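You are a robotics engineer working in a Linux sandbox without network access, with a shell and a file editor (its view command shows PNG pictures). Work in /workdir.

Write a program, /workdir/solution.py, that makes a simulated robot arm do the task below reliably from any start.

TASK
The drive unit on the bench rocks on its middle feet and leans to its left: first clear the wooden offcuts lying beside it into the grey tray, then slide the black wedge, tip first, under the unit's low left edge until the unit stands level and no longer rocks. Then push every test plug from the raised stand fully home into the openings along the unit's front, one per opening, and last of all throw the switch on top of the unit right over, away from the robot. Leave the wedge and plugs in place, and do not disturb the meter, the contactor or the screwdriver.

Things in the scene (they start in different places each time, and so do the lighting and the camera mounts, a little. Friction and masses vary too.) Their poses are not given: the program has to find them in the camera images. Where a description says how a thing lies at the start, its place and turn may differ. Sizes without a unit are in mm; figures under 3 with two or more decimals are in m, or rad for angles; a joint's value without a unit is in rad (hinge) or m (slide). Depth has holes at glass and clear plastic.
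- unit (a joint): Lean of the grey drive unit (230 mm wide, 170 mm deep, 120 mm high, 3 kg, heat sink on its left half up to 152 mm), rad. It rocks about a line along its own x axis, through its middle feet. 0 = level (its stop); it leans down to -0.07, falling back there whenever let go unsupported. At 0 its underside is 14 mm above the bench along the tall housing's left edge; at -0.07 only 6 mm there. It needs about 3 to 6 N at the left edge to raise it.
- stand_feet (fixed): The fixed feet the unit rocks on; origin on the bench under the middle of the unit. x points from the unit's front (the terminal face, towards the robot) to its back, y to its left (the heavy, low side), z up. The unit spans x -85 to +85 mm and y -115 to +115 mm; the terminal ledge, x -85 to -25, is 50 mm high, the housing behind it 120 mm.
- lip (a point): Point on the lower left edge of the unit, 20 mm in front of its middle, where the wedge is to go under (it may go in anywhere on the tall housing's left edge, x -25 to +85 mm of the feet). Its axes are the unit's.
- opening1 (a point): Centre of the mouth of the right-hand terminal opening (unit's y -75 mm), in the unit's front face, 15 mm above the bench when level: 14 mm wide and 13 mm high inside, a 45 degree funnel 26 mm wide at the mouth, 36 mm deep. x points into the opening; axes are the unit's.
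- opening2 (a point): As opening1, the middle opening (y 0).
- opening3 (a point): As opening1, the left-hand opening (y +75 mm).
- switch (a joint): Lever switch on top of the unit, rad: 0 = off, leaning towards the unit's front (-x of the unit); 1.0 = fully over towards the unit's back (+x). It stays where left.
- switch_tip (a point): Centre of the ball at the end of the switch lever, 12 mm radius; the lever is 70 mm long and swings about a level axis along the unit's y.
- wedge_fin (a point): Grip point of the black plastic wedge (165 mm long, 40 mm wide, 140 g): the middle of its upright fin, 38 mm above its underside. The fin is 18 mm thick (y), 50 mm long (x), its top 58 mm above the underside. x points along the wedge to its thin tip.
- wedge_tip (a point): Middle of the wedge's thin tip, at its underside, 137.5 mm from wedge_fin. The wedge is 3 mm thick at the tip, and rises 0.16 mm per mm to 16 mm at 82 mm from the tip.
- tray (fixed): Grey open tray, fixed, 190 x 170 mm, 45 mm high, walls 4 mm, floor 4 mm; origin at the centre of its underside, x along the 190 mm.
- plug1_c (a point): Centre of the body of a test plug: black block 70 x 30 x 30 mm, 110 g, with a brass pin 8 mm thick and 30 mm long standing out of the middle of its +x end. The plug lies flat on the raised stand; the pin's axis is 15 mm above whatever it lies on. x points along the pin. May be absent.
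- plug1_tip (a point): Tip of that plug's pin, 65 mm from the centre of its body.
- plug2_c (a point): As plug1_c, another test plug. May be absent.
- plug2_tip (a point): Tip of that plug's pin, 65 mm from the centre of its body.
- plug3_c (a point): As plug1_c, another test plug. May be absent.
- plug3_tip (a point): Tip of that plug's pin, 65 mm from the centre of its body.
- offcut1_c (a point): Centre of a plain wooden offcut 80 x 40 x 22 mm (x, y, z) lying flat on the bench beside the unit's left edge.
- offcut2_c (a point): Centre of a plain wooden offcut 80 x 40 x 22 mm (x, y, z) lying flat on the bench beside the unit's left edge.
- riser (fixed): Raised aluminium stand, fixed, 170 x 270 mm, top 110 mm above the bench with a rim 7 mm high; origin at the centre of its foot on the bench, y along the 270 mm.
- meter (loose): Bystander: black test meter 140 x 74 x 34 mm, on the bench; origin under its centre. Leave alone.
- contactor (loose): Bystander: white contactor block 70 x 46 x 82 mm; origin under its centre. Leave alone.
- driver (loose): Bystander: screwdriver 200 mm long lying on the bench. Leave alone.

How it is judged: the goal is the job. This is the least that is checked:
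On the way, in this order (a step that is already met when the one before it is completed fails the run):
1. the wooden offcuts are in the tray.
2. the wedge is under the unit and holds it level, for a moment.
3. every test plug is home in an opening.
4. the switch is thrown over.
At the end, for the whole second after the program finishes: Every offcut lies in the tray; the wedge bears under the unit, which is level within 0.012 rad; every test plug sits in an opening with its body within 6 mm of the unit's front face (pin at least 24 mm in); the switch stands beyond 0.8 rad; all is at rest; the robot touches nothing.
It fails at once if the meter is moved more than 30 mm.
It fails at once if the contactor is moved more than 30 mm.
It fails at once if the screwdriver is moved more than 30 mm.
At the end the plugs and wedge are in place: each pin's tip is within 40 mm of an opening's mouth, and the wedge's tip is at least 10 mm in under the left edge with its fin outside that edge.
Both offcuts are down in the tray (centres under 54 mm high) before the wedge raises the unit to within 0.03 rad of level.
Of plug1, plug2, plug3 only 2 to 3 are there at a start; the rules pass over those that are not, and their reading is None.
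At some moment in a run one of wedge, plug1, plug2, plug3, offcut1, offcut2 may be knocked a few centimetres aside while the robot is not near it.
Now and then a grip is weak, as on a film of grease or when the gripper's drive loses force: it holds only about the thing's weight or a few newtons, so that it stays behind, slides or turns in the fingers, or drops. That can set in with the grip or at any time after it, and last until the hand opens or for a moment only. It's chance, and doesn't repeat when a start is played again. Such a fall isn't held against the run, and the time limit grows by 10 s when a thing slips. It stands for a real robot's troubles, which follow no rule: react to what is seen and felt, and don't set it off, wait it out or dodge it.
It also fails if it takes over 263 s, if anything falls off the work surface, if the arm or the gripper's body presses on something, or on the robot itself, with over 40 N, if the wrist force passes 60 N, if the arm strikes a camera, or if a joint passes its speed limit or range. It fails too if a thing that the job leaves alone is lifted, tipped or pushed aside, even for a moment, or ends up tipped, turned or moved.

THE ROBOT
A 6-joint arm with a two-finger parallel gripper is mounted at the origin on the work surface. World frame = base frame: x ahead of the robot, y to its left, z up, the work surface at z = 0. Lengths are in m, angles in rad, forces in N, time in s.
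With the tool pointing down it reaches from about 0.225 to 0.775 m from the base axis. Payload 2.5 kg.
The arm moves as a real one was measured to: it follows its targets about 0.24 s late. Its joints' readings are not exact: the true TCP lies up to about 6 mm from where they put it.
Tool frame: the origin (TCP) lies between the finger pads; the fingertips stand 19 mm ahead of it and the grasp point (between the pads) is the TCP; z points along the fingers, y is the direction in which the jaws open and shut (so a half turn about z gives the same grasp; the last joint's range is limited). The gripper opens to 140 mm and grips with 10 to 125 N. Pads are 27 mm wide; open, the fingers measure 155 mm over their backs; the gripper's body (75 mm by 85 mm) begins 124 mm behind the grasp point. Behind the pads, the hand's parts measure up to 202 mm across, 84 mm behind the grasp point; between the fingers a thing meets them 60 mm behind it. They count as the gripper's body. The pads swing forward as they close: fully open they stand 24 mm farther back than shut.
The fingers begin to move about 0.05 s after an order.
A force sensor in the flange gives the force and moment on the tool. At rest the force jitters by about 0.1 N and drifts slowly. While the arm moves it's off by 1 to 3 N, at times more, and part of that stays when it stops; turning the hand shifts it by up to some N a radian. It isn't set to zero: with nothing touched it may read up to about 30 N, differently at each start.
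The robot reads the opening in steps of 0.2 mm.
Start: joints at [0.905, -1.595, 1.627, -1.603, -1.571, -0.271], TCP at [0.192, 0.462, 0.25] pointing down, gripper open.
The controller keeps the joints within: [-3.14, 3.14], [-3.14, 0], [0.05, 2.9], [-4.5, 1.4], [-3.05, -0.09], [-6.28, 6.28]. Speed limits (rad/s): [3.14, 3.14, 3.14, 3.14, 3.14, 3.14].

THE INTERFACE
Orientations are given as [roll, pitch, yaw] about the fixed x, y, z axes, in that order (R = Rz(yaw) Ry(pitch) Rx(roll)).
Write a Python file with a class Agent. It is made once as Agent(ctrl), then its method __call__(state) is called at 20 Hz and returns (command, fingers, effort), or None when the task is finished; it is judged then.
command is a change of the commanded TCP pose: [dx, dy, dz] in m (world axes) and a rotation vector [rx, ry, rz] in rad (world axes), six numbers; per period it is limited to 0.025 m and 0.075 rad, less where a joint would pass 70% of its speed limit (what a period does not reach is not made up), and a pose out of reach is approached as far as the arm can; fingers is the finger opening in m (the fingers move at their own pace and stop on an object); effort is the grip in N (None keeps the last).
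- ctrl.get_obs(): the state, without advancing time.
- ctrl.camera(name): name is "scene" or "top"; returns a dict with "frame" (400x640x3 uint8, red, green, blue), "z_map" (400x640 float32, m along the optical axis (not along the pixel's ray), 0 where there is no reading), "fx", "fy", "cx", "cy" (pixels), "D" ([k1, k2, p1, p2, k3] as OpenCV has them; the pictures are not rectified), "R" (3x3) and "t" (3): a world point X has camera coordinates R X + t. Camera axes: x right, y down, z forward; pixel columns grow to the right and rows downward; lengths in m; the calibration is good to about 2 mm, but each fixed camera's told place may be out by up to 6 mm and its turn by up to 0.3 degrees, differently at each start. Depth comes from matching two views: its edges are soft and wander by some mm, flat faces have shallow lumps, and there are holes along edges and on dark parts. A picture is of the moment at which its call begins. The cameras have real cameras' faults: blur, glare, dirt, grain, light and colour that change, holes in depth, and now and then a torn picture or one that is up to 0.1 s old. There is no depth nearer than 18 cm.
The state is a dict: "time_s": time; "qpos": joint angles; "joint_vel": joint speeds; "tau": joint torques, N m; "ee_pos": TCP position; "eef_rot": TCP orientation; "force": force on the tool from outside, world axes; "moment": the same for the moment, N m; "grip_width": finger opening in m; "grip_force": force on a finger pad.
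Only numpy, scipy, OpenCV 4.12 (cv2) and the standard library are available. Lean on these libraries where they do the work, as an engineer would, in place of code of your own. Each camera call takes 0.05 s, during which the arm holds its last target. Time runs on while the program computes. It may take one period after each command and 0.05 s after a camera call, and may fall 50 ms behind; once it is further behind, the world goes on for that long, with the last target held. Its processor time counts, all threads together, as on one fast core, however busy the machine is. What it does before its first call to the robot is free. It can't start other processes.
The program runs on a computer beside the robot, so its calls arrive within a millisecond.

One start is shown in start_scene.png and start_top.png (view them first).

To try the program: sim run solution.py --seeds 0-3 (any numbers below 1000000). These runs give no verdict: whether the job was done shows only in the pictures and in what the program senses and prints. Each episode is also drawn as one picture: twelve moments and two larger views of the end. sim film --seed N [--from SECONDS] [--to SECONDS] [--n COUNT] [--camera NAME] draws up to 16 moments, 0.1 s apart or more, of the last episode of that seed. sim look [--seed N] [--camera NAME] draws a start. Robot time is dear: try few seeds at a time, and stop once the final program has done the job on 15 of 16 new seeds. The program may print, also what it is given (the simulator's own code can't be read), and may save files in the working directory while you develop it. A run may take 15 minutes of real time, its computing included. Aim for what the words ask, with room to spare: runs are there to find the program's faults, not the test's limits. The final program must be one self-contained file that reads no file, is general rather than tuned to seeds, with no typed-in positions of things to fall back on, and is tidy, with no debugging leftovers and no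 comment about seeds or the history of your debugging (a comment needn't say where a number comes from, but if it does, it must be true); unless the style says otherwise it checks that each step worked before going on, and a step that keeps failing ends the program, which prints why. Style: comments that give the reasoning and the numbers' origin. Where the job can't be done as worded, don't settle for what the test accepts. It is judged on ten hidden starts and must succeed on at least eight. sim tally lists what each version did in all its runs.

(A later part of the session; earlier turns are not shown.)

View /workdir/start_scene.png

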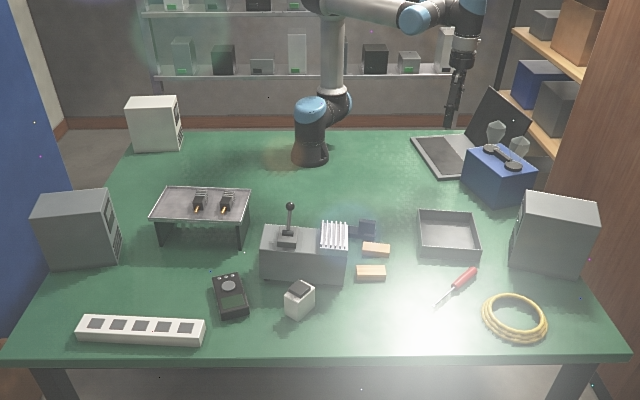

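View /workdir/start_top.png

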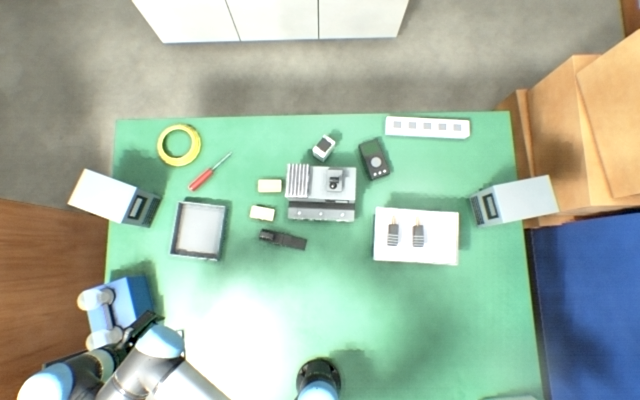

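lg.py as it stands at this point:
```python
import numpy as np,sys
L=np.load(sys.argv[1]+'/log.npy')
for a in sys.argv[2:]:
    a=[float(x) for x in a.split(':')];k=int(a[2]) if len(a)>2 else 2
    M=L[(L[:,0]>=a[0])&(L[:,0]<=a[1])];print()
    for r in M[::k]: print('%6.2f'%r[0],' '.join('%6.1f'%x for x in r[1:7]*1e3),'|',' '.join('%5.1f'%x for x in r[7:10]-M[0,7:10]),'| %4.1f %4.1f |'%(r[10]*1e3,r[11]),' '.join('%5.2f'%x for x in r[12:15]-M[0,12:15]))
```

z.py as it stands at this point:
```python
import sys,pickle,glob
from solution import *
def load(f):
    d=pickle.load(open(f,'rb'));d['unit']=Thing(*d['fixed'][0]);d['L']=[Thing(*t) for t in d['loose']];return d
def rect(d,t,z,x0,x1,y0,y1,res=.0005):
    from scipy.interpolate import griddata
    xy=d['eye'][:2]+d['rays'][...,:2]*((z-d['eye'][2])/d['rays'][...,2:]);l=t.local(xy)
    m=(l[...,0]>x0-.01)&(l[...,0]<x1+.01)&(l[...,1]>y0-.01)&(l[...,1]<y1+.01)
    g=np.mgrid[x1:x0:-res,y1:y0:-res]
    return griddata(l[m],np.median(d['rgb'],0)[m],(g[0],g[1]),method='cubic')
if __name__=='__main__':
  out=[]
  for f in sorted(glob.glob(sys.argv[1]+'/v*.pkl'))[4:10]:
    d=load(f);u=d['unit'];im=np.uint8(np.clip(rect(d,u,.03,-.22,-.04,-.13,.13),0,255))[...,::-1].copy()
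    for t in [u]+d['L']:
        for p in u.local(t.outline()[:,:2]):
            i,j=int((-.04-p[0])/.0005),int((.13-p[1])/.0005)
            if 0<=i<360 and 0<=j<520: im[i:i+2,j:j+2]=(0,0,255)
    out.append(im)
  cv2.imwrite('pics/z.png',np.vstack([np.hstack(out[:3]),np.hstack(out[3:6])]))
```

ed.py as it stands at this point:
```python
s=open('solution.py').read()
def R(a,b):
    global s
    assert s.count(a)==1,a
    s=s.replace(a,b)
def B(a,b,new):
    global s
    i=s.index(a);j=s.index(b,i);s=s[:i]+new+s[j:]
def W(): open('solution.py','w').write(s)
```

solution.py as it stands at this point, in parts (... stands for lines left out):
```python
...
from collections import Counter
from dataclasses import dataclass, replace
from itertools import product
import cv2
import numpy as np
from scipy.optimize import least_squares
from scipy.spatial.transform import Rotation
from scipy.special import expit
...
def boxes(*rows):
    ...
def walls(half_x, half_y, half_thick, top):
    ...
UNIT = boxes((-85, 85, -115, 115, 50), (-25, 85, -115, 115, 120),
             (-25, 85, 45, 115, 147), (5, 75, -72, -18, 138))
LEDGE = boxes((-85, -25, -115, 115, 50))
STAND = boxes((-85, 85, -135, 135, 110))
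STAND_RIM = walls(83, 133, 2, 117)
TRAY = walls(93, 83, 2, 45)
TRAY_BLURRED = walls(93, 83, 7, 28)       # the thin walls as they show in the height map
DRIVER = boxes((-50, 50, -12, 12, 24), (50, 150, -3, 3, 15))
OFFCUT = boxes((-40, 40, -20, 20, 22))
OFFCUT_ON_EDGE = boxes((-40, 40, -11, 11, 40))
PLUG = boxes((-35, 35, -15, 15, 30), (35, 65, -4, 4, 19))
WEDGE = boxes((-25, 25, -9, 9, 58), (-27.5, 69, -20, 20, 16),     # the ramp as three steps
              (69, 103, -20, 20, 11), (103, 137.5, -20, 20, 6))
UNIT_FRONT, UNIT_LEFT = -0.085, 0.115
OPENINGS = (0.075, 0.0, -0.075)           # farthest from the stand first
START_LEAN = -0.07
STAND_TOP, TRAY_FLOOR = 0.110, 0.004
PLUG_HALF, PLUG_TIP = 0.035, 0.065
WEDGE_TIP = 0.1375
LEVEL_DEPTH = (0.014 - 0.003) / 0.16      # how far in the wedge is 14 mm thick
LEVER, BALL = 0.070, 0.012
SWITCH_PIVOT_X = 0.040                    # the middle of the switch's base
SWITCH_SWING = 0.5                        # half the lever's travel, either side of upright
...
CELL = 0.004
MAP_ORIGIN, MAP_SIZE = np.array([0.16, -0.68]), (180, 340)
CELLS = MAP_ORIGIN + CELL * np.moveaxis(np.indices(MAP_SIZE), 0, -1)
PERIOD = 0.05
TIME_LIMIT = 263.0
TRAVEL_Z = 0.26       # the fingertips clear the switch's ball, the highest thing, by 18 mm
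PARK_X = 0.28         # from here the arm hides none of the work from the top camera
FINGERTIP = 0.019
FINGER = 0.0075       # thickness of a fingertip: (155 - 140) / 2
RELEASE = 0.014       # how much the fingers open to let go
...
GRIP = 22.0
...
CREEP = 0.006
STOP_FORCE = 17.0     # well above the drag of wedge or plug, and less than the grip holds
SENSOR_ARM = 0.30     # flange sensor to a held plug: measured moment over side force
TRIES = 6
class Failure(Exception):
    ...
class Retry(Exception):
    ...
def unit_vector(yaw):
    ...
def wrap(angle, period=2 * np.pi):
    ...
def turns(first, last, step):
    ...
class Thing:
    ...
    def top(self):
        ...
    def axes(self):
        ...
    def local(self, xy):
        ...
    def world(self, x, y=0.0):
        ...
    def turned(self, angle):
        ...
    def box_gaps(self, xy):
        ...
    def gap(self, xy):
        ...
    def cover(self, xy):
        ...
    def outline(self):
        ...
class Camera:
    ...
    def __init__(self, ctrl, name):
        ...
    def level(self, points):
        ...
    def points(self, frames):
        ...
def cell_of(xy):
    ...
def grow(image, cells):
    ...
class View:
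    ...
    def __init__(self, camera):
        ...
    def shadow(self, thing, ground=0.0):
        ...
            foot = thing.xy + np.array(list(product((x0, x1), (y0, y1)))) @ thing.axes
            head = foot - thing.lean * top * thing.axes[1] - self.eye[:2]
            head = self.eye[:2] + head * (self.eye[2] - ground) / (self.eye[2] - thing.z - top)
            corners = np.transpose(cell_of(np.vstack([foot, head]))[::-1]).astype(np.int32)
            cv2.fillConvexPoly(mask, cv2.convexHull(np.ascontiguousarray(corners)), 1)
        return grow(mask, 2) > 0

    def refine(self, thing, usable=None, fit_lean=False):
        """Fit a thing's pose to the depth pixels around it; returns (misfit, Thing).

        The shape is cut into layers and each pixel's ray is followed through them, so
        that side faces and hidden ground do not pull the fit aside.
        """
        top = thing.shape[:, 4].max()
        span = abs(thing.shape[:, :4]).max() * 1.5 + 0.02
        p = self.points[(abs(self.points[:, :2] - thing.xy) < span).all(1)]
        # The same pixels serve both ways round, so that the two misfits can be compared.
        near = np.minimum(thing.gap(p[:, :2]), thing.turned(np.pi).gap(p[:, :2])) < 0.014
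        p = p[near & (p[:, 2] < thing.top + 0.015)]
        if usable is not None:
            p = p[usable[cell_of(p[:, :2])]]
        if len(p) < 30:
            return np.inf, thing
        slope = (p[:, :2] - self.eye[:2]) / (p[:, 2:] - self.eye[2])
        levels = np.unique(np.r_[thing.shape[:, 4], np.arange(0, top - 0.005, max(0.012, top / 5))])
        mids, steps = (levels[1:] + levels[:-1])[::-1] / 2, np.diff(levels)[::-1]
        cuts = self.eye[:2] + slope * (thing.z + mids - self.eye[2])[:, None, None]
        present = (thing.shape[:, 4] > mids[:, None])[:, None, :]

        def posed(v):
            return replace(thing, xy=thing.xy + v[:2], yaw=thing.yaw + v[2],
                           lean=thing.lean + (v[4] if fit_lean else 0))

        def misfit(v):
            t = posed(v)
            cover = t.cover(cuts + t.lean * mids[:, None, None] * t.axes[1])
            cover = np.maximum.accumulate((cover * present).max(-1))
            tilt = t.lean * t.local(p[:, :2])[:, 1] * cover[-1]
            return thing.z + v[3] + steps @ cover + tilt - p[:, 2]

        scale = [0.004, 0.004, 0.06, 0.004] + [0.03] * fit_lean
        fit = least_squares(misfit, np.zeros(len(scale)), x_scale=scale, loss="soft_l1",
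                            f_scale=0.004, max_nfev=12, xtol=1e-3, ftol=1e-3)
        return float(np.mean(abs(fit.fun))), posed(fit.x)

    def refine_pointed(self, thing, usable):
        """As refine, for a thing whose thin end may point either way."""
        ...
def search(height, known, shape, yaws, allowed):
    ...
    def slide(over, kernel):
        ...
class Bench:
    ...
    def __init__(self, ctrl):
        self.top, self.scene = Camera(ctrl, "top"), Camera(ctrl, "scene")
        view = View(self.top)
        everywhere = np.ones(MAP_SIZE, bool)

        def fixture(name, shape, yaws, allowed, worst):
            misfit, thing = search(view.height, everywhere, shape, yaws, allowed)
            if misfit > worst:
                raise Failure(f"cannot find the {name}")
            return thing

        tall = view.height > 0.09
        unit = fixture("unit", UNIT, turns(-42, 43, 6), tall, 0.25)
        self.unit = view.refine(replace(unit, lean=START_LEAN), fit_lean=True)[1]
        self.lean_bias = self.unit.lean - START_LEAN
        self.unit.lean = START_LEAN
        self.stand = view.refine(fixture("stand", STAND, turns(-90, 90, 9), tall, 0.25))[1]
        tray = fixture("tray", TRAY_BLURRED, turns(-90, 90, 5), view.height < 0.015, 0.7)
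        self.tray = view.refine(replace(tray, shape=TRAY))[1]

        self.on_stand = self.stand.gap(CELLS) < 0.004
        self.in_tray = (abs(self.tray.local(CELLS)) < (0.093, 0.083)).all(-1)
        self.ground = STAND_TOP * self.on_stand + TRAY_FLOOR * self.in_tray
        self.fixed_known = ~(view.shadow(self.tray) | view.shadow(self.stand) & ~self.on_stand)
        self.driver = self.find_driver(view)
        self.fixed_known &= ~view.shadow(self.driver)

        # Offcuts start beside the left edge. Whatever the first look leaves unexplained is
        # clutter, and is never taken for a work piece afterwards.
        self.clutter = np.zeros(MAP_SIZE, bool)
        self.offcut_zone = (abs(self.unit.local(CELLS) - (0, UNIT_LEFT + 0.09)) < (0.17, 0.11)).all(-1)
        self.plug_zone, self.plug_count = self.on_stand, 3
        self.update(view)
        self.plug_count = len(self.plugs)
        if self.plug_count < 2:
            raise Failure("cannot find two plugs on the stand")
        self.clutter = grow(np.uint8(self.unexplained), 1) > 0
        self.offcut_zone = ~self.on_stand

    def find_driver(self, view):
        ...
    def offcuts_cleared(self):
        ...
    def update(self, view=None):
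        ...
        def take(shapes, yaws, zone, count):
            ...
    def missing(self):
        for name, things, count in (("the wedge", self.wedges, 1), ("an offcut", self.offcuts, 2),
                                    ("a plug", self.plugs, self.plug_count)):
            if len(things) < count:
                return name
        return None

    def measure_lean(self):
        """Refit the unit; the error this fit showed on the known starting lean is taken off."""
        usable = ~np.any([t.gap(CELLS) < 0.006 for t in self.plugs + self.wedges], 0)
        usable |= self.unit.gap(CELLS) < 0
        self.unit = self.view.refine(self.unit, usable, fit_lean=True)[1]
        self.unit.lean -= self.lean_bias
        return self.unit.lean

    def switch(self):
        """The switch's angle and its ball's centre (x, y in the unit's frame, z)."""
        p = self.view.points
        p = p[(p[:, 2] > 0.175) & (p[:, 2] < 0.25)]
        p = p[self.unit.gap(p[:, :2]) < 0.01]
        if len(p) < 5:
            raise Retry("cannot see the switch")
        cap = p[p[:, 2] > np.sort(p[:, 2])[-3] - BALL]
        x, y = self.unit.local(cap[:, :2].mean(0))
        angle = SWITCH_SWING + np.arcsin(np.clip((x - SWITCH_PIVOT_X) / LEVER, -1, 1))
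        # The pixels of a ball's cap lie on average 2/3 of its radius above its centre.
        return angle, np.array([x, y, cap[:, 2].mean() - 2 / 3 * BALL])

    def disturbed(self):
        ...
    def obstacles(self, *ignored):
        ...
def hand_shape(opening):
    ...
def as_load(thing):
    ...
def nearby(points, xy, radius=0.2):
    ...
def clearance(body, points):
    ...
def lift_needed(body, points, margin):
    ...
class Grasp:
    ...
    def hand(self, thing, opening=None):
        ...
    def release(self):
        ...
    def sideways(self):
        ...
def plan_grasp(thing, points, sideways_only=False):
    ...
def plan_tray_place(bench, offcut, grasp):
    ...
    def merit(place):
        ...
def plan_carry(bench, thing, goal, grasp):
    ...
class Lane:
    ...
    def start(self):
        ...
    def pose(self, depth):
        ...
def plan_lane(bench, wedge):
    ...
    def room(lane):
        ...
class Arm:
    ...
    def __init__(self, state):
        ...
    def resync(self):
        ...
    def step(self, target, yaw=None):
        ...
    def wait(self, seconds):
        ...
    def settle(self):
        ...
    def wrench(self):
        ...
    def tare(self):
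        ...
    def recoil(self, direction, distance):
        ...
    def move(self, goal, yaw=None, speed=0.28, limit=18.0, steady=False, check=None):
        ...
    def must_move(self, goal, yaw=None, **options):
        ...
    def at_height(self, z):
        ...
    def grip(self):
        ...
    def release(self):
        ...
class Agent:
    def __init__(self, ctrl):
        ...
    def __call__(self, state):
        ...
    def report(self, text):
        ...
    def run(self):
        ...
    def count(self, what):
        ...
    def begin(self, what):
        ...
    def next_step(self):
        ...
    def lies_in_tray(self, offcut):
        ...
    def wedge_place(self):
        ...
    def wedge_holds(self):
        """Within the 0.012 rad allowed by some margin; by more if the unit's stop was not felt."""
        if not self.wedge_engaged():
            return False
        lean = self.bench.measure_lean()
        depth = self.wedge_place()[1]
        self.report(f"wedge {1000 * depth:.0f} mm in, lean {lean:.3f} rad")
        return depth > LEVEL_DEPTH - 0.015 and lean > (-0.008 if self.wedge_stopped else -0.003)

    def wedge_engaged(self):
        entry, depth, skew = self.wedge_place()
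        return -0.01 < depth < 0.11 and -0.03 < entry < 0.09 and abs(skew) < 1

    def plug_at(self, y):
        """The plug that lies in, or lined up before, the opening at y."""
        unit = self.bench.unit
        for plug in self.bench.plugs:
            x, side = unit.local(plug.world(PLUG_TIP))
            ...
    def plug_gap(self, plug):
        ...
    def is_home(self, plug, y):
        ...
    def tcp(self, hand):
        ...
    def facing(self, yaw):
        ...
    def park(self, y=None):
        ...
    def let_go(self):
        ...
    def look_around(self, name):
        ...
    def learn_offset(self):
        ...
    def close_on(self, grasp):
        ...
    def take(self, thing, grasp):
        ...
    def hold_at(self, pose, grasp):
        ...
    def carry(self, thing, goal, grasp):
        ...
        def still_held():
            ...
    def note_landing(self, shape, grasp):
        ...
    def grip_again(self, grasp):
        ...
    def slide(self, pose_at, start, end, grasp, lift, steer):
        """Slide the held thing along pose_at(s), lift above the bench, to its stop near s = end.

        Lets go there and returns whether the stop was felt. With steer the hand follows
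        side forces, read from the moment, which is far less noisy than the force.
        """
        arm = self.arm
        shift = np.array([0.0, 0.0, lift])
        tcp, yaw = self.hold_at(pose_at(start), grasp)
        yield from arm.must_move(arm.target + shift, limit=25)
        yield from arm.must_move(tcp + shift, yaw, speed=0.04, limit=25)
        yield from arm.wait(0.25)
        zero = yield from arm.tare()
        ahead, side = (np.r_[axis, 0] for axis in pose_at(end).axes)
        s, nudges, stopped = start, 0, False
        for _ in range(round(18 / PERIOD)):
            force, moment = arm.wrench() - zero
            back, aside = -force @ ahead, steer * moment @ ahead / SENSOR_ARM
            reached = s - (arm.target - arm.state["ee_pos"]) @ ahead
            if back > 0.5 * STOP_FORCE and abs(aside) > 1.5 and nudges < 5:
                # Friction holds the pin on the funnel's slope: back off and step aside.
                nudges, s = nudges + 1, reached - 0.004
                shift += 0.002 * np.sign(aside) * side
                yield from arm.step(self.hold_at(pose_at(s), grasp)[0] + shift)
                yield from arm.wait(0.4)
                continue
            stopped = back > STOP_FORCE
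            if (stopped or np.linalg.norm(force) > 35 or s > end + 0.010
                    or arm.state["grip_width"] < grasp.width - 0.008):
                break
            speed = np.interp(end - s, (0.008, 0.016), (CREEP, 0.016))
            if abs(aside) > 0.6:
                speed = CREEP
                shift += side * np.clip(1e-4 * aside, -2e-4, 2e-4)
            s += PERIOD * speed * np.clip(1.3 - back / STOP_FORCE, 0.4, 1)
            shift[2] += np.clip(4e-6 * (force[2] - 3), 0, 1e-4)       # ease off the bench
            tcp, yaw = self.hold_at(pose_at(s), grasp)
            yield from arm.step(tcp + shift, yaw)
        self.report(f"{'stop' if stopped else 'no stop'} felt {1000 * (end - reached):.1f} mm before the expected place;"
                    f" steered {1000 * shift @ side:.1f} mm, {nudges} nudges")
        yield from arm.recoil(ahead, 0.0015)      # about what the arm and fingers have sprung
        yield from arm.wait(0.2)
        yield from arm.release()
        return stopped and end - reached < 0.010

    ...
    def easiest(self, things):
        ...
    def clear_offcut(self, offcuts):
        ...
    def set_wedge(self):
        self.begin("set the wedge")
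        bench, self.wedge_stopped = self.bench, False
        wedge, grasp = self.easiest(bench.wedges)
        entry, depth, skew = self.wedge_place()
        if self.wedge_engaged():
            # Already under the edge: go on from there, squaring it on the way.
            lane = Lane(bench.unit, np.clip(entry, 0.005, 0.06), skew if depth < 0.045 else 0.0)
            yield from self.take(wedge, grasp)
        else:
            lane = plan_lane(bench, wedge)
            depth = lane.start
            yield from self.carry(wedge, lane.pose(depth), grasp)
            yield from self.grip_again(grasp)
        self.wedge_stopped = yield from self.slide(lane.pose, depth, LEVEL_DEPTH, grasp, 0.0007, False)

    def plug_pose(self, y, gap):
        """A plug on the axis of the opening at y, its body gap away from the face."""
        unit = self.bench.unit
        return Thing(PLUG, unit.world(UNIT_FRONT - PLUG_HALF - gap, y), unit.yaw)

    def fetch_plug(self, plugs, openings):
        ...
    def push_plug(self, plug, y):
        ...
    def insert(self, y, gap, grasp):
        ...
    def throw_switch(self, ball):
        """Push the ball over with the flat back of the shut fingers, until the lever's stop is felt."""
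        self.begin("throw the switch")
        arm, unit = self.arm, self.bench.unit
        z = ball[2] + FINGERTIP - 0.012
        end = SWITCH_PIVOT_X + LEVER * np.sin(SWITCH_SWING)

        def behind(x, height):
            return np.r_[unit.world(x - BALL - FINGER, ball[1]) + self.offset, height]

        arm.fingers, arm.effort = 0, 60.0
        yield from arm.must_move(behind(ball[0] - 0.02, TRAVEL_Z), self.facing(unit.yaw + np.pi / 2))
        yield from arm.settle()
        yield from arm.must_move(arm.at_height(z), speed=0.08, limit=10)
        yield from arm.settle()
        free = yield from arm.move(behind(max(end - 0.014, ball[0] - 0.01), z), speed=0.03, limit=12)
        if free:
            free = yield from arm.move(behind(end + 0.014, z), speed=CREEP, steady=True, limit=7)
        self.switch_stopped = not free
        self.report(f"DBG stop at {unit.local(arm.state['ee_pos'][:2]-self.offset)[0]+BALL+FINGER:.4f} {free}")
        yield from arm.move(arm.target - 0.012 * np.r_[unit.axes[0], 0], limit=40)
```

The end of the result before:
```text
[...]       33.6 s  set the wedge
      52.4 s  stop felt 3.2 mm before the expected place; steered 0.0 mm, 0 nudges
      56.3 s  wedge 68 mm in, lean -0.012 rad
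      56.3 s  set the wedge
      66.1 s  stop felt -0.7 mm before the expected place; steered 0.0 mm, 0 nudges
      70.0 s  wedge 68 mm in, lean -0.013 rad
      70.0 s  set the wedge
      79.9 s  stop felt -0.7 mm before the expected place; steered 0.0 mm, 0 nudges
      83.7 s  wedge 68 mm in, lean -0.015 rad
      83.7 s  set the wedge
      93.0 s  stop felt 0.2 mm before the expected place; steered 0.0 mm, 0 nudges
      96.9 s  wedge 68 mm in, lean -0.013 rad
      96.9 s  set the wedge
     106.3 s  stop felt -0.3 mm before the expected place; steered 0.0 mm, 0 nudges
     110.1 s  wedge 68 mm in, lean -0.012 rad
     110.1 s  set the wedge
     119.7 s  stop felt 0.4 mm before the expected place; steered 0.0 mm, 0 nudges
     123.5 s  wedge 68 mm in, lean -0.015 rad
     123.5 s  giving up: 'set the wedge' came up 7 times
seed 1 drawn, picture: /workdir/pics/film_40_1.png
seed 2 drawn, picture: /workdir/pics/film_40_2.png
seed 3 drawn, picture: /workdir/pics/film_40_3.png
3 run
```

```bash
cd /workdir; python3 lg.py runs/224996489_29994 99.8:102.3:2 120.8:123.6:2 144:146.5:2 66:69:3; python3 lg.py runs/224996453_29997 154.6:157:2 102.8:105:2 182:185.6:4
cat > t4.py <<'E'
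from z import *
for r in sorted(glob.glob('runs/*')):
    D=[load(f) for f in sorted(glob.glob(r+'/v*.pkl'))];u=D[0]['unit'];a=D[0]['img'];l=u.local(a[...,:2]);x,y=l[...,0],l[...,1]
    m=(abs(y)<.098)&((abs(x+.06)<.012)|(abs(x-.03)<.04)&((y>.068)|(abs(y-.015)<.014)|(y<-.085)))
    o=[]
    for d in D:
        dz=d['img'][...,2]-a[...,2];k=m&np.isfinite(dz)&(abs(dz)<.02);c=np.polyfit(y[k],dz[k],1);o.append((c[0]-.07,c[1]))
    print(r,k.sum(),'\n',np.array(o).T.round(4))
E
python3 t4.py
```

```text

 99.83  527.7   75.8   30.9  525.8   75.6   30.8 |   0.0   0.0   0.0 | 28.9 24.6 |  0.00  0.00  0.00
 99.92  528.3   75.8   30.9  526.4   75.7   30.8 |  -0.1  -0.0  -0.6 | 28.9 24.6 |  0.00 -0.00 -0.01
100.03  528.9   75.9   30.9  527.0   75.8   30.8 |  -0.3   0.6   0.1 | 28.9 24.6 | -0.00 -0.01 -0.00
100.12  529.5   76.0   30.9  527.6   75.8   30.8 |  -0.9   0.2  -0.4 | 28.9 24.6 | -0.00 -0.00  0.00
100.22  530.1   76.0   30.9  528.2   75.9   30.8 |  -0.7  -0.3  -0.1 | 28.9 24.6 | -0.00 -0.00  0.00
100.33  530.7   76.1   30.9  528.8   75.9   30.8 |  -1.1   0.4  -0.1 | 28.9 24.6 | -0.00 -0.00 -0.00
100.42  531.3   76.1   30.9  529.4   76.0   30.8 |  -0.8   0.5  -0.5 | 28.9 24.6 |  0.00 -0.01  0.00
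100.53  531.8   76.2   30.9  530.0   76.1   30.8 |  -1.2   1.0  -0.2 | 28.9 24.6 |  0.00 -0.00  0.01
100.62  532.4   76.3   30.9  530.6   76.1   30.8 |  -1.4   0.4   0.4 | 28.9 24.6 |  0.01 -0.02  0.00
100.72  533.0   76.3   30.9  531.2   76.2   30.8 |  -1.0   0.4  -0.0 | 28.9 24.6 |  0.00 -0.00  0.00
100.83  533.6   76.4   30.9  531.8   76.2   30.8 |  -1.5   0.5   0.1 | 28.9 24.6 | -0.00 -0.02 -0.00
100.92  534.2   76.5   30.9  532.4   76.3   30.8 |  -0.5   0.6   0.7 | 28.9 24.6 | -0.00 -0.02 -0.00
101.03  534.8   76.5   30.9  533.0   76.3   30.8 |  -2.9   0.1   1.7 | 28.9 24.6 | -0.08  0.63  0.03
101.12  535.4   76.6   30.9  533.1   76.4   30.6 |  -6.6  -0.5   2.9 | 28.9 24.7 | -0.23  1.79  0.08
101.22  535.9   76.6   30.9  533.2   76.4   30.4 | -10.7  -1.4   4.8 | 28.9 24.9 | -0.40  3.19  0.12
101.33  536.2   76.6   31.0  533.4   76.4   30.3 | -16.2  -2.4   9.6 | 28.9 25.4 | -0.59  5.08  0.18
101.42  532.0   76.3   30.3  533.6   76.4   30.3 | -20.8  -2.0  12.1 | 28.9 25.7 | -0.76  6.39  0.20
101.53  532.0   76.3   30.3  533.4   76.3   30.3 | -10.9  -1.9   5.3 | 28.9 25.1 | -0.66  3.52  0.16
101.62  532.0   76.3   30.3  533.0   76.3   30.3 |  -1.2  -0.0  -1.0 | 28.9 24.6 | -0.12  0.39  0.02
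101.72  532.0   76.3   30.3  532.7   76.4   30.4 |  -0.2   0.1  -0.1 | 28.9 24.6 | -0.01 -0.00 -0.00
101.83  532.0   76.3   30.3  532.2   76.3   30.3 |  -0.7  -0.1   0.1 | 29.4 12.1 |  0.00  0.00  0.00
101.92  532.0   76.3   30.3  532.1   76.3   30.3 |  -0.9   0.3   0.7 | 30.4  0.0 | -0.00 -0.00 -0.01
102.03  532.0   76.3   30.3  532.0   76.3   30.3 |  -0.6   0.8   1.0 | 31.8  0.0 | -0.00 -0.00  0.01
102.12  532.0   76.3   30.3  532.0   76.3   30.3 |  -0.7   0.9   0.7 | 37.7  0.0 | -0.00 -0.00  0.01
102.22  532.0   76.3   31.5  532.0   76.3   30.3 |  -0.6   0.7   1.0 | 42.8  0.0 |  0.00 -0.00  0.01

120.84  527.6    0.2   30.9  523.6   -0.1   30.8 |   0.0   0.0   0.0 | 29.1 21.8 |  0.00  0.00  0.00
120.94  528.6    0.3   30.9  525.1    0.0   30.8 |  -0.3   0.4   0.5 | 29.1 21.8 | -0.01 -0.00  0.00
121.04  529.5    0.4   30.9  526.3    0.1   30.8 |  -0.9   0.3  -0.1 | 29.1 21.8 |  0.00  0.00  0.00
121.14  530.3    0.5   30.9  527.5    0.2   30.8 |  -0.4   1.0   0.7 | 29.1 21.8 | -0.00 -0.01  0.01
121.24  531.0    0.5   30.9  528.5    0.3   30.8 |  -0.6  -0.0   1.3 | 29.1 21.8 | -0.01 -0.01  0.00
121.34  531.6    0.6   30.9  529.4    0.4   30.8 |  -0.3  -0.1   0.1 | 29.1 21.8 |  0.00  0.00 -0.00
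121.44  532.2    0.7   30.9  530.1    0.5   30.8 |  -0.7   0.4  -0.5 | 29.1 21.8 |  0.00  0.02  0.01
121.54  532.8    0.7   30.9  530.8    0.6   30.8 |  -1.5   1.0   0.2 | 29.1 21.8 |  0.00 -0.00  0.02
121.64  533.4    0.8   30.9  531.5    0.6   30.8 |  -1.0   0.6  -0.0 | 29.1 21.8 |  0.00  0.01  0.01
121.74  534.0    0.8   30.9  532.1    0.7   30.8 |  -0.8   0.8   0.3 | 29.1 21.8 | -0.00  0.00  0.01
121.84  534.6    0.9   30.9  532.7    0.8   30.8 |  -0.7  -0.1  -0.1 | 29.1 21.8 | -0.01  0.01 -0.00
121.94  535.1    1.0   30.9  533.3    0.8   30.8 |  -0.9  -0.2  -0.1 | 29.1 21.8 |  0.00  0.01 -0.00
122.04  535.7    1.0   30.9  533.9    0.9   30.8 |  -0.7  -0.1  -0.3 | 29.1 21.8 | -0.00  0.01 -0.00
122.14  536.3    1.1   30.9  534.5    0.9   30.8 |  -1.2  -0.4  -0.0 | 29.1 21.8 | -0.01  0.01 -0.01
122.24  536.9    1.1   30.9  535.1    1.0   30.8 |  -1.3  -0.7   0.3 | 29.1 21.8 | -0.01  0.00 -0.01
122.34  537.5    1.2   30.9  535.7    1.1   30.8 |  -2.0  -1.3   0.1 | 29.1 21.8 | -0.04  0.35 -0.02
122.44  538.1    1.3   30.9  535.9    1.1   30.7 |  -5.7  -1.5   2.1 | 29.1 21.9 | -0.16  1.49 -0.00
122.54  538.6    1.3   30.9  536.1    1.1   30.5 |  -8.1  -1.6  -0.5 | 29.1 21.7 | -0.39  2.26 -0.02
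122.64  538.9    1.3   30.9  536.3    1.1   30.4 | -14.8  -1.3   8.7 | 29.1 22.5 | -0.36  4.46  0.01
122.74  535.0    1.0   30.4  536.5    1.1   30.4 | -18.8  -1.0  11.9 | 29.1 22.8 | -0.41  5.88  0.03
122.84  535.0    1.0   30.4  536.5    1.1   30.4 | -18.8  -1.1  12.3 | 29.1 22.8 | -0.37  5.83  0.06
122.94  535.0    1.0   30.4  536.2    1.1   30.4 |  -6.7  -1.2   3.4 | 29.1 22.0 | -0.33  1.94 -0.00
123.04  535.0    1.0   30.4  535.7    1.1   30.3 |  -1.6  -0.7   0.9 | 29.1 21.8 | -0.08  0.30 -0.01
123.14  535.0    1.0   30.4  535.4    1.1   30.4 |  -1.0   0.0   1.1 | 29.1 21.8 | -0.01 -0.01  0.00
123.24  535.0    1.0   30.4  535.1    1.1   30.3 |  -1.0   0.1   2.4 | 30.1  0.2 |  0.10 -0.02 -0.01
123.34  535.0    1.0   30.4  535.1    1.0   30.4 |  -0.9  -0.0   2.3 | 31.1  0.0 | -0.01 -0.02 -0.00
123.44  535.0    1.0   30.4  535.0    1.0   30.4 |  -1.2   0.3   2.2 | 34.1  0.0 | -0.00 -0.01 -0.00
123.54  535.0    1.0   30.4  535.0    1.0   30.4 |  -0.6  -0.2   1.9 | 42.8  0.0 | -0.01 -0.02  0.00

144.03  541.1  -73.8   30.9  539.3  -74.0   30.8 |   0.0   0.0   0.0 | 29.1 21.6 |  0.00  0.00  0.00
144.13  541.7  -73.8   30.9  539.9  -73.9   30.8 |  -0.2  -1.1  -0.3 | 29.1 21.6 | -0.01  0.01 -0.01
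144.23  542.3  -73.7   30.9  540.5  -73.8   30.8 |  -0.4  -0.7  -0.2 | 29.1 21.6 | -0.00  0.01  0.01
144.33  542.9  -73.7   30.9  541.1  -73.8   30.8 |  -0.1  -0.4   0.0 | 29.1 21.6 |  0.00  0.00  0.00
144.43  543.5  -73.6   30.9  541.7  -73.7   30.8 |  -0.4  -0.5   0.1 | 29.1 21.6 |  0.00  0.00  0.01
144.53  544.1  -73.5   30.9  542.3  -73.6   30.8 |   0.0  -0.4  -0.2 | 29.1 21.6 |  0.00 -0.00  0.01
144.63  544.7  -73.5   30.9  542.9  -73.6   30.8 |   0.8  -0.5   0.7 | 29.1 21.6 |  0.00 -0.01  0.00
144.73  545.3  -73.4   30.9  543.5  -73.5   30.8 |   0.1  -0.2   0.8 | 29.1 21.6 | -0.01 -0.01  0.00
144.83  545.9  -73.3   30.9  544.1  -73.5   30.8 |  -0.1  -0.2   0.3 | 29.1 21.6 |  0.01 -0.01  0.01
144.93  546.5  -73.3   30.9  544.7  -73.4   30.8 |  -0.6  -0.2   0.3 | 29.1 21.6 |  0.00  0.00  0.00
145.03  547.1  -73.2   30.9  545.3  -73.3   30.8 |  -0.7  -0.4   1.1 | 29.1 21.6 |  0.00 -0.01 -0.00
145.13  547.7  -73.2   30.9  545.9  -73.3   30.8 |  -0.9  -0.7   0.9 | 29.1 21.6 |  0.00 -0.01  0.00
145.23  548.3  -73.1   30.9  546.5  -73.2   30.8 |  -0.4   0.0   1.1 | 29.1 21.6 | -0.00 -0.01  0.01
145.33  548.9  -73.0   30.9  547.1  -73.2   30.8 |   0.0  -0.1   0.9 | 29.1 21.6 | -0.00 -0.02  0.02
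145.43  549.5  -73.0   30.9  547.4  -73.1   30.7 |  -3.1   0.1   1.9 | 29.1 21.7 | -0.12  1.10  0.07
145.53  550.0  -72.9   30.9  547.6  -73.1   30.5 |  -7.6  -0.7   3.1 | 29.1 21.8 | -0.24  2.38  0.12
145.63  550.4  -72.9   30.9  547.7  -73.1   30.4 | -12.3  -1.3   5.8 | 29.1 22.1 | -0.31  3.95  0.19
145.73  546.4  -73.3   30.3  547.9  -73.1   30.3 | -16.4  -1.8   9.0 | 29.1 22.3 | -0.41  5.23  0.24
145.83  546.4  -73.3   30.3  547.9  -73.1   30.3 | -16.1  -2.3   9.5 | 29.1 22.4 | -0.42  5.24  0.24
145.93  546.4  -73.3   30.3  547.6  -73.2   30.3 |  -4.0  -1.7   1.3 | 29.1 21.7 | -0.38  1.51  0.07
146.03  546.4  -73.3   30.3  547.3  -73.1   30.3 |   0.6  -0.8   1.1 | 29.1 21.6 |  0.01 -0.02 -0.00
146.13  546.4  -73.3   30.3  546.8  -73.2   30.3 |   0.2  -0.4   0.6 | 29.1 21.6 |  0.00  0.00 -0.00
146.23  546.4  -73.3   30.3  546.5  -73.2   30.3 |   0.7   0.1   1.1 | 30.1  0.2 |  0.09 -0.03  0.01
146.33  546.4  -73.3   30.3  546.5  -73.2   30.3 |   0.3  -0.1   1.5 | 31.1  0.0 |  0.01 -0.01  0.01
146.43  546.4  -73.3   30.3  546.4  -73.2   30.3 |  -0.1  -0.3   1.8 | 34.1  0.0 |  0.00 -0.02  0.00

 66.04  463.3 -345.0  155.1  463.3 -345.0  156.8 |   0.0   0.0   0.0 | 61.9  0.0 |  0.00  0.00  0.00
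 66.19  463.3 -345.0  154.2  463.3 -345.0  155.9 |   0.0   0.4   0.9 | 61.9  0.0 |  0.01 -0.01  0.01
 66.34  463.3 -345.0  153.3  463.3 -345.0  155.0 |  -0.3   0.5   1.2 | 61.9  0.0 |  0.00 -0.02  0.00
 66.49  463.3 -345.0  152.4  463.3 -345.0  154.1 |  -0.3   0.1   0.6 | 61.9  0.0 |  0.00 -0.01 -0.00
 66.64  463.3 -345.0  151.5  463.3 -345.0  153.2 |   0.1   1.4   0.3 | 61.9  0.0 |  0.01 -0.01  0.01
 66.79  463.3 -345.0  150.6  463.3 -345.0  152.3 |  -0.2   1.4  -0.3 | 61.9  0.0 |  0.01  0.00  0.01
 66.94  463.3 -345.0  148.9  463.3 -345.0  151.4 |  -0.2   0.3   0.1 | 61.9  0.0 |  0.01 -0.00  0.00
 67.09  463.3 -345.0  143.9  463.3 -345.0  150.3 |  -0.4   0.9   1.4 | 61.9  0.0 |  0.00 -0.02  0.01
 67.24  463.3 -345.0  139.5  463.3 -345.0  147.4 |  -0.1  -0.1   0.9 | 61.9  0.0 |  0.00 -0.01 -0.01
 67.39  463.3 -345.0  139.5  463.3 -345.0  143.3 |  -0.2   0.1  -0.2 | 61.9  0.0 |  0.01  0.01  0.00
 67.54  463.3 -345.0  139.5  463.3 -345.0  140.8 |  -0.2   0.5   0.8 | 61.9  0.0 |  0.00 -0.02 -0.00
 67.69  463.3 -345.0  139.5  463.3 -345.0  139.9 |  -0.4   0.7   3.0 | 28.9 23.5 |  0.12  0.09  0.01
 67.84  463.3 -345.0  140.6  463.4 -345.1  139.9 |  -1.2   2.3   5.1 | 28.9 23.8 |  0.43  0.40  0.01
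 67.99  463.3 -345.0  157.3  463.3 -345.0  140.0 |   0.4   0.5  -0.6 | 29.8  4.7 | -0.08 -0.03  0.01
 68.14  463.3 -345.0  180.1  463.2 -345.0  146.2 |   0.9   0.4  -1.0 | 29.9  2.7 | -0.09 -0.00  0.01
 68.29  463.4 -343.8  184.5  463.4 -345.2  162.8 |   1.0  -1.2  -1.2 | 29.1  0.0 | -0.15  0.05  0.01
 68.44  463.4 -343.8  184.5  463.6 -345.0  176.5 |   0.3   0.7  -0.1 |  7.7  0.0 |  0.01  0.01  0.00
 68.59  463.4 -343.8  184.5  463.4 -344.3  182.0 |  -0.0   0.1   0.6 | 10.5  0.0 |  0.01  0.00 -0.00
 68.74  463.4 -343.8  184.5  463.4 -343.9  183.7 |  -0.4   0.4  -0.6 | 12.4  0.0 |  0.01  0.02 -0.01
 68.89  463.4 -343.8  184.5  463.4 -343.9  184.3 |  -1.0   0.3  -0.3 | 23.2  0.0 |  0.02  0.01 -0.01

154.62  509.1  -25.5   30.9  505.9  -25.1   30.8 |   0.0   0.0   0.0 | 29.1 21.8 |  0.00  0.00  0.00
154.72  509.9  -25.5   30.9  507.0  -25.2   30.8 |  -0.7  -0.2   0.2 | 29.1 21.8 | -0.01 -0.01 -0.00
154.82  510.5  -25.6   30.9  508.0  -25.3   30.8 |  -0.7  -0.5   0.1 | 29.1 21.8 | -0.01 -0.01 -0.01
154.93  511.2  -25.7   30.9  508.9  -25.4   30.8 |  -0.4   0.5  -0.7 | 29.1 21.8 | -0.00 -0.00 -0.02
155.03  511.8  -25.7   30.9  509.7  -25.5   30.8 |  -0.5  -0.2  -0.5 | 29.1 21.8 | -0.00 -0.00 -0.01
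155.12  512.3  -25.8   30.9  510.4  -25.6   30.8 |  -0.3   0.0  -0.1 | 29.1 21.8 | -0.00  0.00 -0.01
155.22  512.9  -25.8   30.9  511.1  -25.6   30.8 |  -0.1   0.3  -0.7 | 29.1 21.8 | -0.00 -0.00 -0.00
155.32  513.5  -25.9   30.9  511.7  -25.7   30.8 |  -0.5   0.2   0.2 | 29.1 21.8 | -0.01  0.00 -0.01
155.43  514.1  -26.0   30.9  512.3  -25.8   30.8 |  -0.7   0.3   0.3 | 29.1 21.8 | -0.02 -0.01 -0.02
155.53  514.7  -26.0   30.9  512.9  -25.8   30.8 |  -0.6   0.8   0.7 | 29.1 21.8 | -0.02  0.00 -0.01
155.62  515.3  -26.1   30.9  513.5  -25.9   30.8 |  -0.6   0.3   1.3 | 29.1 21.8 | -0.02  0.00 -0.00
155.72  515.9  -26.1   30.9  514.0  -25.9   30.8 |  -2.8   0.9   1.6 | 29.1 21.8 |  0.02  0.63 -0.01
155.82  516.5  -26.2   30.9  514.2  -25.9   30.6 |  -6.4   0.8   3.5 | 29.1 22.0 |  0.15  1.82 -0.01
155.93  517.0  -26.2   30.9  514.5  -25.9   30.5 |  -9.4   1.2   4.8 | 29.1 22.2 |  0.29  2.94  0.02
156.03  517.3  -26.3   31.0  514.7  -25.9   30.4 | -13.0   1.1   5.9 | 29.1 22.3 |  0.34  3.96 -0.00
156.12  513.4  -25.8   30.3  514.9  -26.0   30.3 | -17.2   2.0  10.2 | 29.1 22.7 |  0.51  5.33  0.01
156.22  513.4  -25.8   30.3  515.0  -26.0   30.3 | -16.6   1.7  10.2 | 29.1 22.7 |  0.50  5.27  0.01
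156.32  513.4  -25.8   30.3  514.6  -26.0   30.3 |  -6.2   1.0   3.1 | 29.1 22.1 |  0.03  2.00 -0.03
156.43  513.4  -25.8   30.3  514.1  -25.9   30.3 |  -0.9   0.4   0.2 | 29.1 21.8 | -0.02  0.43 -0.01
156.53  513.4  -25.8   30.3  513.8  -25.8   30.3 |  -0.2   0.3   0.3 | 29.1 21.8 | -0.02 -0.02 -0.00
156.62  513.4  -25.8   30.3  513.5  -25.8   30.3 |  -0.2   1.1   0.7 | 30.1  0.2 |  0.10 -0.03  0.00
156.72  513.4  -25.8   30.3  513.5  -25.8   30.3 |  -0.2   0.6   1.1 | 31.1  0.0 | -0.01 -0.00 -0.01
156.82  513.4  -25.8   30.3  513.4  -25.8   30.3 |   0.1   0.6   1.2 | 34.1  0.0 | -0.01  0.00 -0.01
156.93  513.4  -25.8   30.3  513.4  -25.8   30.3 |  -0.3   0.5   1.4 | 42.8  0.0 | -0.02  0.00 -0.00

102.80  519.9   46.9   31.0  518.1   47.1   31.1 |   0.0   0.0   0.0 | 28.9 25.9 |  0.00  0.00  0.00
102.90  520.5   46.8   31.0  518.8   47.0   31.1 |   0.6   0.1   0.1 | 28.9 25.9 |  0.00 -0.01  0.03
103.00  521.1   46.8   31.0  519.4   46.9   31.1 |   0.5  -0.1  -0.6 | 28.9 25.9 |  0.02 -0.02  0.01
103.10  521.7   46.7   31.0  520.0   46.9   31.1 |   0.6   0.9   0.5 | 28.9 25.9 | -0.01 -0.02  0.01
103.20  522.3   46.7   31.0  520.6   46.8   31.1 |   0.4   1.0  -0.2 | 28.9 25.9 | -0.00 -0.02  0.01
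103.30  522.9   46.6   31.0  521.2   46.8   31.1 |   0.6   0.9  -0.5 | 28.9 25.9 |  0.01 -0.03  0.01
103.40  523.5   46.5   31.0  521.8   46.7   31.1 |   1.3   0.7  -0.2 | 28.9 25.9 |  0.01 -0.01  0.02
103.50  524.1   46.5   31.0  522.3   46.7   31.1 |   0.8   0.6  -0.3 | 28.9 25.9 | -0.00 -0.02  0.01
103.60  524.7   46.4   31.0  522.9   46.6   31.1 |   0.8   0.6   0.2 | 28.9 25.9 | -0.00 -0.00  0.02
103.70  525.3   46.4   31.0  523.5   46.5   31.1 |   0.9   0.9   0.1 | 28.9 25.9 | -0.00 -0.00  0.00
103.80  525.9   46.3   31.0  524.1   46.5   31.1 |   1.1   1.3  -0.1 | 28.9 25.9 |  0.01 -0.00  0.01
103.90  526.5   46.3   31.0  524.7   46.4   31.1 |   0.6   0.8   0.2 | 28.9 25.9 |  0.00 -0.00  0.00
104.00  527.1   46.2   31.0  525.2   46.4   31.1 |  -3.4   1.1   4.4 | 28.9 26.3 |  0.10  1.43  0.03
104.10  527.5   46.2   31.1  525.3   46.4   31.1 |  -9.3   1.6  10.6 | 28.9 26.8 |  0.19  3.46  0.05
104.20  524.0   46.5   31.1  525.5   46.4   31.1 | -14.7   2.3  15.7 | 28.9 27.3 |  0.26  5.27  0.07
104.30  524.0   46.5   31.1  525.5   46.3   31.1 | -14.8   2.2  14.3 | 28.9 27.3 |  0.29  5.31  0.09
104.40  524.0   46.5   31.1  525.2   46.3   31.1 |  -1.6   0.9   1.1 | 28.9 26.0 | -0.15  0.97  0.12
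104.50  524.0   46.5   31.1  524.9   46.4   31.1 |   3.5   1.3  -2.8 | 28.9 25.6 | -0.07 -0.74  0.04
104.60  524.0   46.5   31.1  524.5   46.4   31.1 |   3.3   1.3  -3.0 | 28.9 25.6 | -0.05 -0.75  0.04
104.70  524.0   46.5   31.1  524.1   46.5   31.0 |   3.9   0.9  -4.1 | 29.9  2.1 | -0.04 -0.64  0.04
104.80  524.0   46.5   31.1  524.0   46.5   31.1 |   3.3   0.8  -3.4 | 31.0  0.0 | -0.01 -0.61  0.04
104.90  524.0   46.5   31.1  524.0   46.5   31.1 |   3.7   0.4  -3.2 | 33.9  0.0 | -0.03 -0.61  0.04
105.00  524.0   46.5   31.1  524.0   46.5   31.1 |   3.6   0.6  -3.1 | 42.7  0.0 | -0.02 -0.62  0.04

182.04  680.3  142.2   43.2  680.3  142.2   54.4 |   0.0   0.0   0.0 | 50.1  0.0 |  0.00  0.00  0.00
182.24  680.3  142.2   42.0  680.2  142.2   46.8 |  -1.7  -0.3  -1.4 | 50.1  0.0 |  0.00  0.01 -0.00
182.44  680.3  142.2   42.0  680.2  142.2   43.1 |  -0.6  -0.7  -0.8 | 40.1  0.0 |  0.00  0.01  0.00
182.64  680.3  142.2   42.0  680.3  142.2   42.6 |  -4.2  -0.9   5.0 | 17.9 21.9 |  0.01  0.83 -0.44
182.84  682.0  142.0   42.7  680.2  142.2   42.3 |  -2.6   0.2   0.3 | 17.9 21.3 |  0.07  0.39 -0.49
183.04  685.7  141.7   42.7  680.5  142.2   42.2 | -11.5   0.0   0.7 | 17.7 21.3 |  0.19  3.05 -0.46
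183.24  685.7  141.7   42.7  682.1  142.3   41.7 | -19.1   1.3   1.2 | 17.7 22.0 |  0.51  5.31 -0.44
183.44  685.7  141.7   42.7  683.2  142.3   41.6 | -19.8   1.8   1.7 | 17.7 22.8 |  0.58  5.51 -0.46
183.64  685.7  140.9   42.7  683.4  142.3   41.6 | -20.1   2.2   1.6 | 17.7 22.8 |  0.64  5.65 -0.45
183.84  685.5  139.7   42.7  683.4  142.1   41.6 | -19.6   4.0  -0.1 | 17.7 22.6 |  1.29  5.41 -0.46
184.04  685.4  138.5   42.7  683.3  141.1   41.5 | -19.2   4.0  -0.0 | 17.7 22.6 |  1.32  5.39 -0.46
184.24  685.3  137.3   42.7  683.1  139.9   41.5 | -19.6   4.0  -0.6 | 17.7 22.6 |  1.31  5.46 -0.47
184.44  685.2  136.1   42.7  683.0  138.7   41.5 | -20.5   3.9  -0.6 | 17.7 22.6 |  1.33  5.52 -0.47
184.64  685.1  134.9   42.7  682.9  137.5   41.4 | -20.1   5.0  -0.6 | 17.7 22.7 |  1.33  5.58 -0.45
184.84  685.0  133.7   42.7  682.7  136.3   41.4 | -20.2   5.0  -0.6 | 17.7 22.7 |  1.34  5.65 -0.45
185.04  684.8  132.5   42.7  682.6  135.2   41.4 | -19.3   4.8  -0.7 | 17.7 22.7 |  1.35  5.73 -0.45
185.24  684.7  131.3   42.7  682.4  134.0   41.4 | -20.1   3.2  -1.2 | 17.7 22.7 |  1.37  5.80 -0.47
185.44  682.5  134.6   41.4  682.3  132.8   41.4 | -21.2   3.9  -1.3 | 17.7 22.8 |  1.38  5.87 -0.47
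runs/224752221_24970 931 
 [[-0.07   -0.0689 -0.0686  0.0017 -0.0012 -0.0003 -0.0026 -0.0012 -0.0011
  -0.0013]
 [ 0.     -0.     -0.     -0.0005 -0.0003 -0.0004 -0.0003  0.     -0.0004
  -0.0002]]
runs/224996398_29995 888 
 [[-0.07   -0.0711 -0.0686 -0.0022 -0.003  -0.0016 -0.003  -0.0017 -0.0036]
 [ 0.      0.0002  0.0004 -0.0004 -0.0006 -0.0005 -0.0003 -0.0003 -0.0002]]
runs/224996453_29997 866 
 [[-0.07   -0.069  -0.068  -0.0026 -0.0021 -0.0013 -0.002  -0.0019 -0.0013
  -0.003  -0.0043 -0.0011 -0.0014]
 [ 0.     -0.      0.0003 -0.0002 -0.0001 -0.0003 -0.0004 -0.0002  0.
  -0.0001 -0.0002  0.     -0.0003]]
runs/224996489_29994 860 
 [[-0.07   -0.0685 -0.0711 -0.0003 -0.004  -0.0043 -0.0018 -0.0048 -0.0051
  -0.0035]
 [ 0.     -0.0001 -0.0001 -0.0003 -0.0002 -0.0002 -0.0003 -0.0003 -0.0002
  -0.0004]]
```

```bash
cd /workdir; python3 - <<'E'
from ed import *
B("        self.unit = view.refine(replace(unit","        self.stand =",'''        self.unit = view.refine(replace(unit, lean=START_LEAN))[1]
        self.first_image = view.image
''')
R("def refine(self, thing, usable=None, fit_lean=False):","def refine(self, thing, usable=None):")
R('''            return replace(thing, xy=thing.xy + v[:2], yaw=thing.yaw + v[2],
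                           lean=thing.lean + (v[4] if fit_lean else 0))''','''            return replace(thing, xy=thing.xy + v[:2], yaw=thing.yaw + v[2])''')
R('''        scale = [0.004, 0.004, 0.06, 0.004] + [0.03] * fit_lean
        fit = least_squares(misfit, np.zeros(len(scale)), x_scale=scale, loss="soft_l1",''','''        fit = least_squares(misfit, np.zeros(4), x_scale=(0.004, 0.004, 0.06, 0.004), loss="soft_l1",''')
B("    def measure_lean","    def switch",'''    def measure_lean(self):
        """How the unit's flat tops have tilted since the first look.

        Comparing pixel with pixel cancels the depth's lumps; repeated looks agree within
        about 0.002 rad.
        """
        x, y = np.moveaxis(self.unit.local(self.first_image[..., :2]), -1, 0)
        ledge = abs(x + 0.060) < 0.012
        roof = (abs(x - 0.030) < 0.040) & ((y > 0.068) | (abs(y - 0.015) < 0.014) | (y < -0.085))
        rise = self.view.image[..., 2] - self.first_image[..., 2]
        flat = (ledge | roof) & (abs(y) < 0.098) & (abs(rise) < 0.02)
        self.unit.lean = START_LEAN + np.polyfit(y[flat], rise[flat], 1)[0]
        return self.unit.lean

''')
R("(-0.008 if self.wedge_stopped else -0.003)","(-0.009 if self.wedge_stopped else -0.003)")
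R("yield from arm.recoil(ahead, 0.0015)      # about what the arm and fingers have sprung\n        yield from arm.wait(0.2)","# Ease off by less than the fingers have sprung, so that the thing is not drawn back.\n        yield from arm.recoil(ahead, 0.0003)\n        yield from arm.wait(0.15)")
B("        if self.wedge_engaged():\n            # Already","    def plug_pose",'''        if not self.wedge_engaged():
            lane = plan_lane(bench, wedge)
            pose_at, depth = lane.pose, lane.start
            yield from self.carry(wedge, pose_at(depth), grasp)
            yield from self.grip_again(grasp)
        else:
            # Already under the edge: go on from there, squaring it first unless the unit pins it.
            if depth < 0.03:
                pose_at = Lane(bench.unit, np.clip(entry, 0.005, 0.06), skew).pose
            else:
                def pose_at(s):
                    return replace(wedge, xy=wedge.world(s - depth))
            yield from self.take(wedge, grasp)
        self.wedge_stopped = yield from self.slide(pose_at, depth, LEVEL_DEPTH, grasp, 0.0007, False)

''')
R('''        self.switch_stopped = not free
        self.report(f"DBG stop at {unit.local(arm.state['ee_pos'][:2]-self.offset)[0]+BALL+FINGER:.4f} {free}")
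''','''        short = end - unit.local(arm.state["ee_pos"][:2] - self.offset)[0] - BALL - FINGER
        self.switch_stopped = not free and short < 0.012
        self.report(f"{'no stop' if free else 'stop'} felt {1000 * short:.1f} mm before the expected place")
''')
W()
E
cat solution.py > exp2.py; cat >> exp2.py <<'E'

class Agent(Agent):
    def run(self):
        yield from self.park()
        self.bench=b=Bench(self.ctrl); arm=self.arm
        self.offset=np.array([0.0,0.003])
        plug,grasp=self.easiest(b.plugs)
        yield from self.carry(plug,self.plug_pose(0,.05),grasp)
        yield from self.grip_again(grasp)
        g=.05
        for lift in (.0014,.0022,.003,.0038):
            yield from self.slide(lambda s:self.plug_pose(0,-s),-g,0,grasp,lift,True)
            print(lift,arm.state['ee_pos'])
            yield from self.grip_again(grasp)
            g=.012
E
sim run exp2.py --seeds 3
```

```text
seed 3: ran (39.98 s, 1.78 s of it while the program computed)
  peaks (forces smoothed over 0.04 s; joint_speed as a share of its limit): {'wrist_N': 21.04, 'joint_speed': 0.25}
  printed:
      21.9 s  stop felt 4.7 mm before the expected place; steered 0.0 mm, 0 nudges
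    0.0014 [ 0.43742162 -0.07313113  0.0302875 ]
      26.6 s  stop felt -0.6 mm before the expected place; steered -0.1 mm, 0 nudges
    0.0022 [ 0.44270973 -0.07316473  0.03109148]
      31.4 s  stop felt -1.3 mm before the expected place; steered 0.0 mm, 0 nudges
    0.003 [ 0.44341237 -0.07298303  0.03177429]
      37.3 s  no stop felt -8.7 mm before the expected place; steered 0.0 mm, 0 nudges
    0.0038 [ 0.45073492 -0.07304158  0.03326363]
seed 3 drawn, picture: /workdir/pics/film_41_3.png
1 run
```

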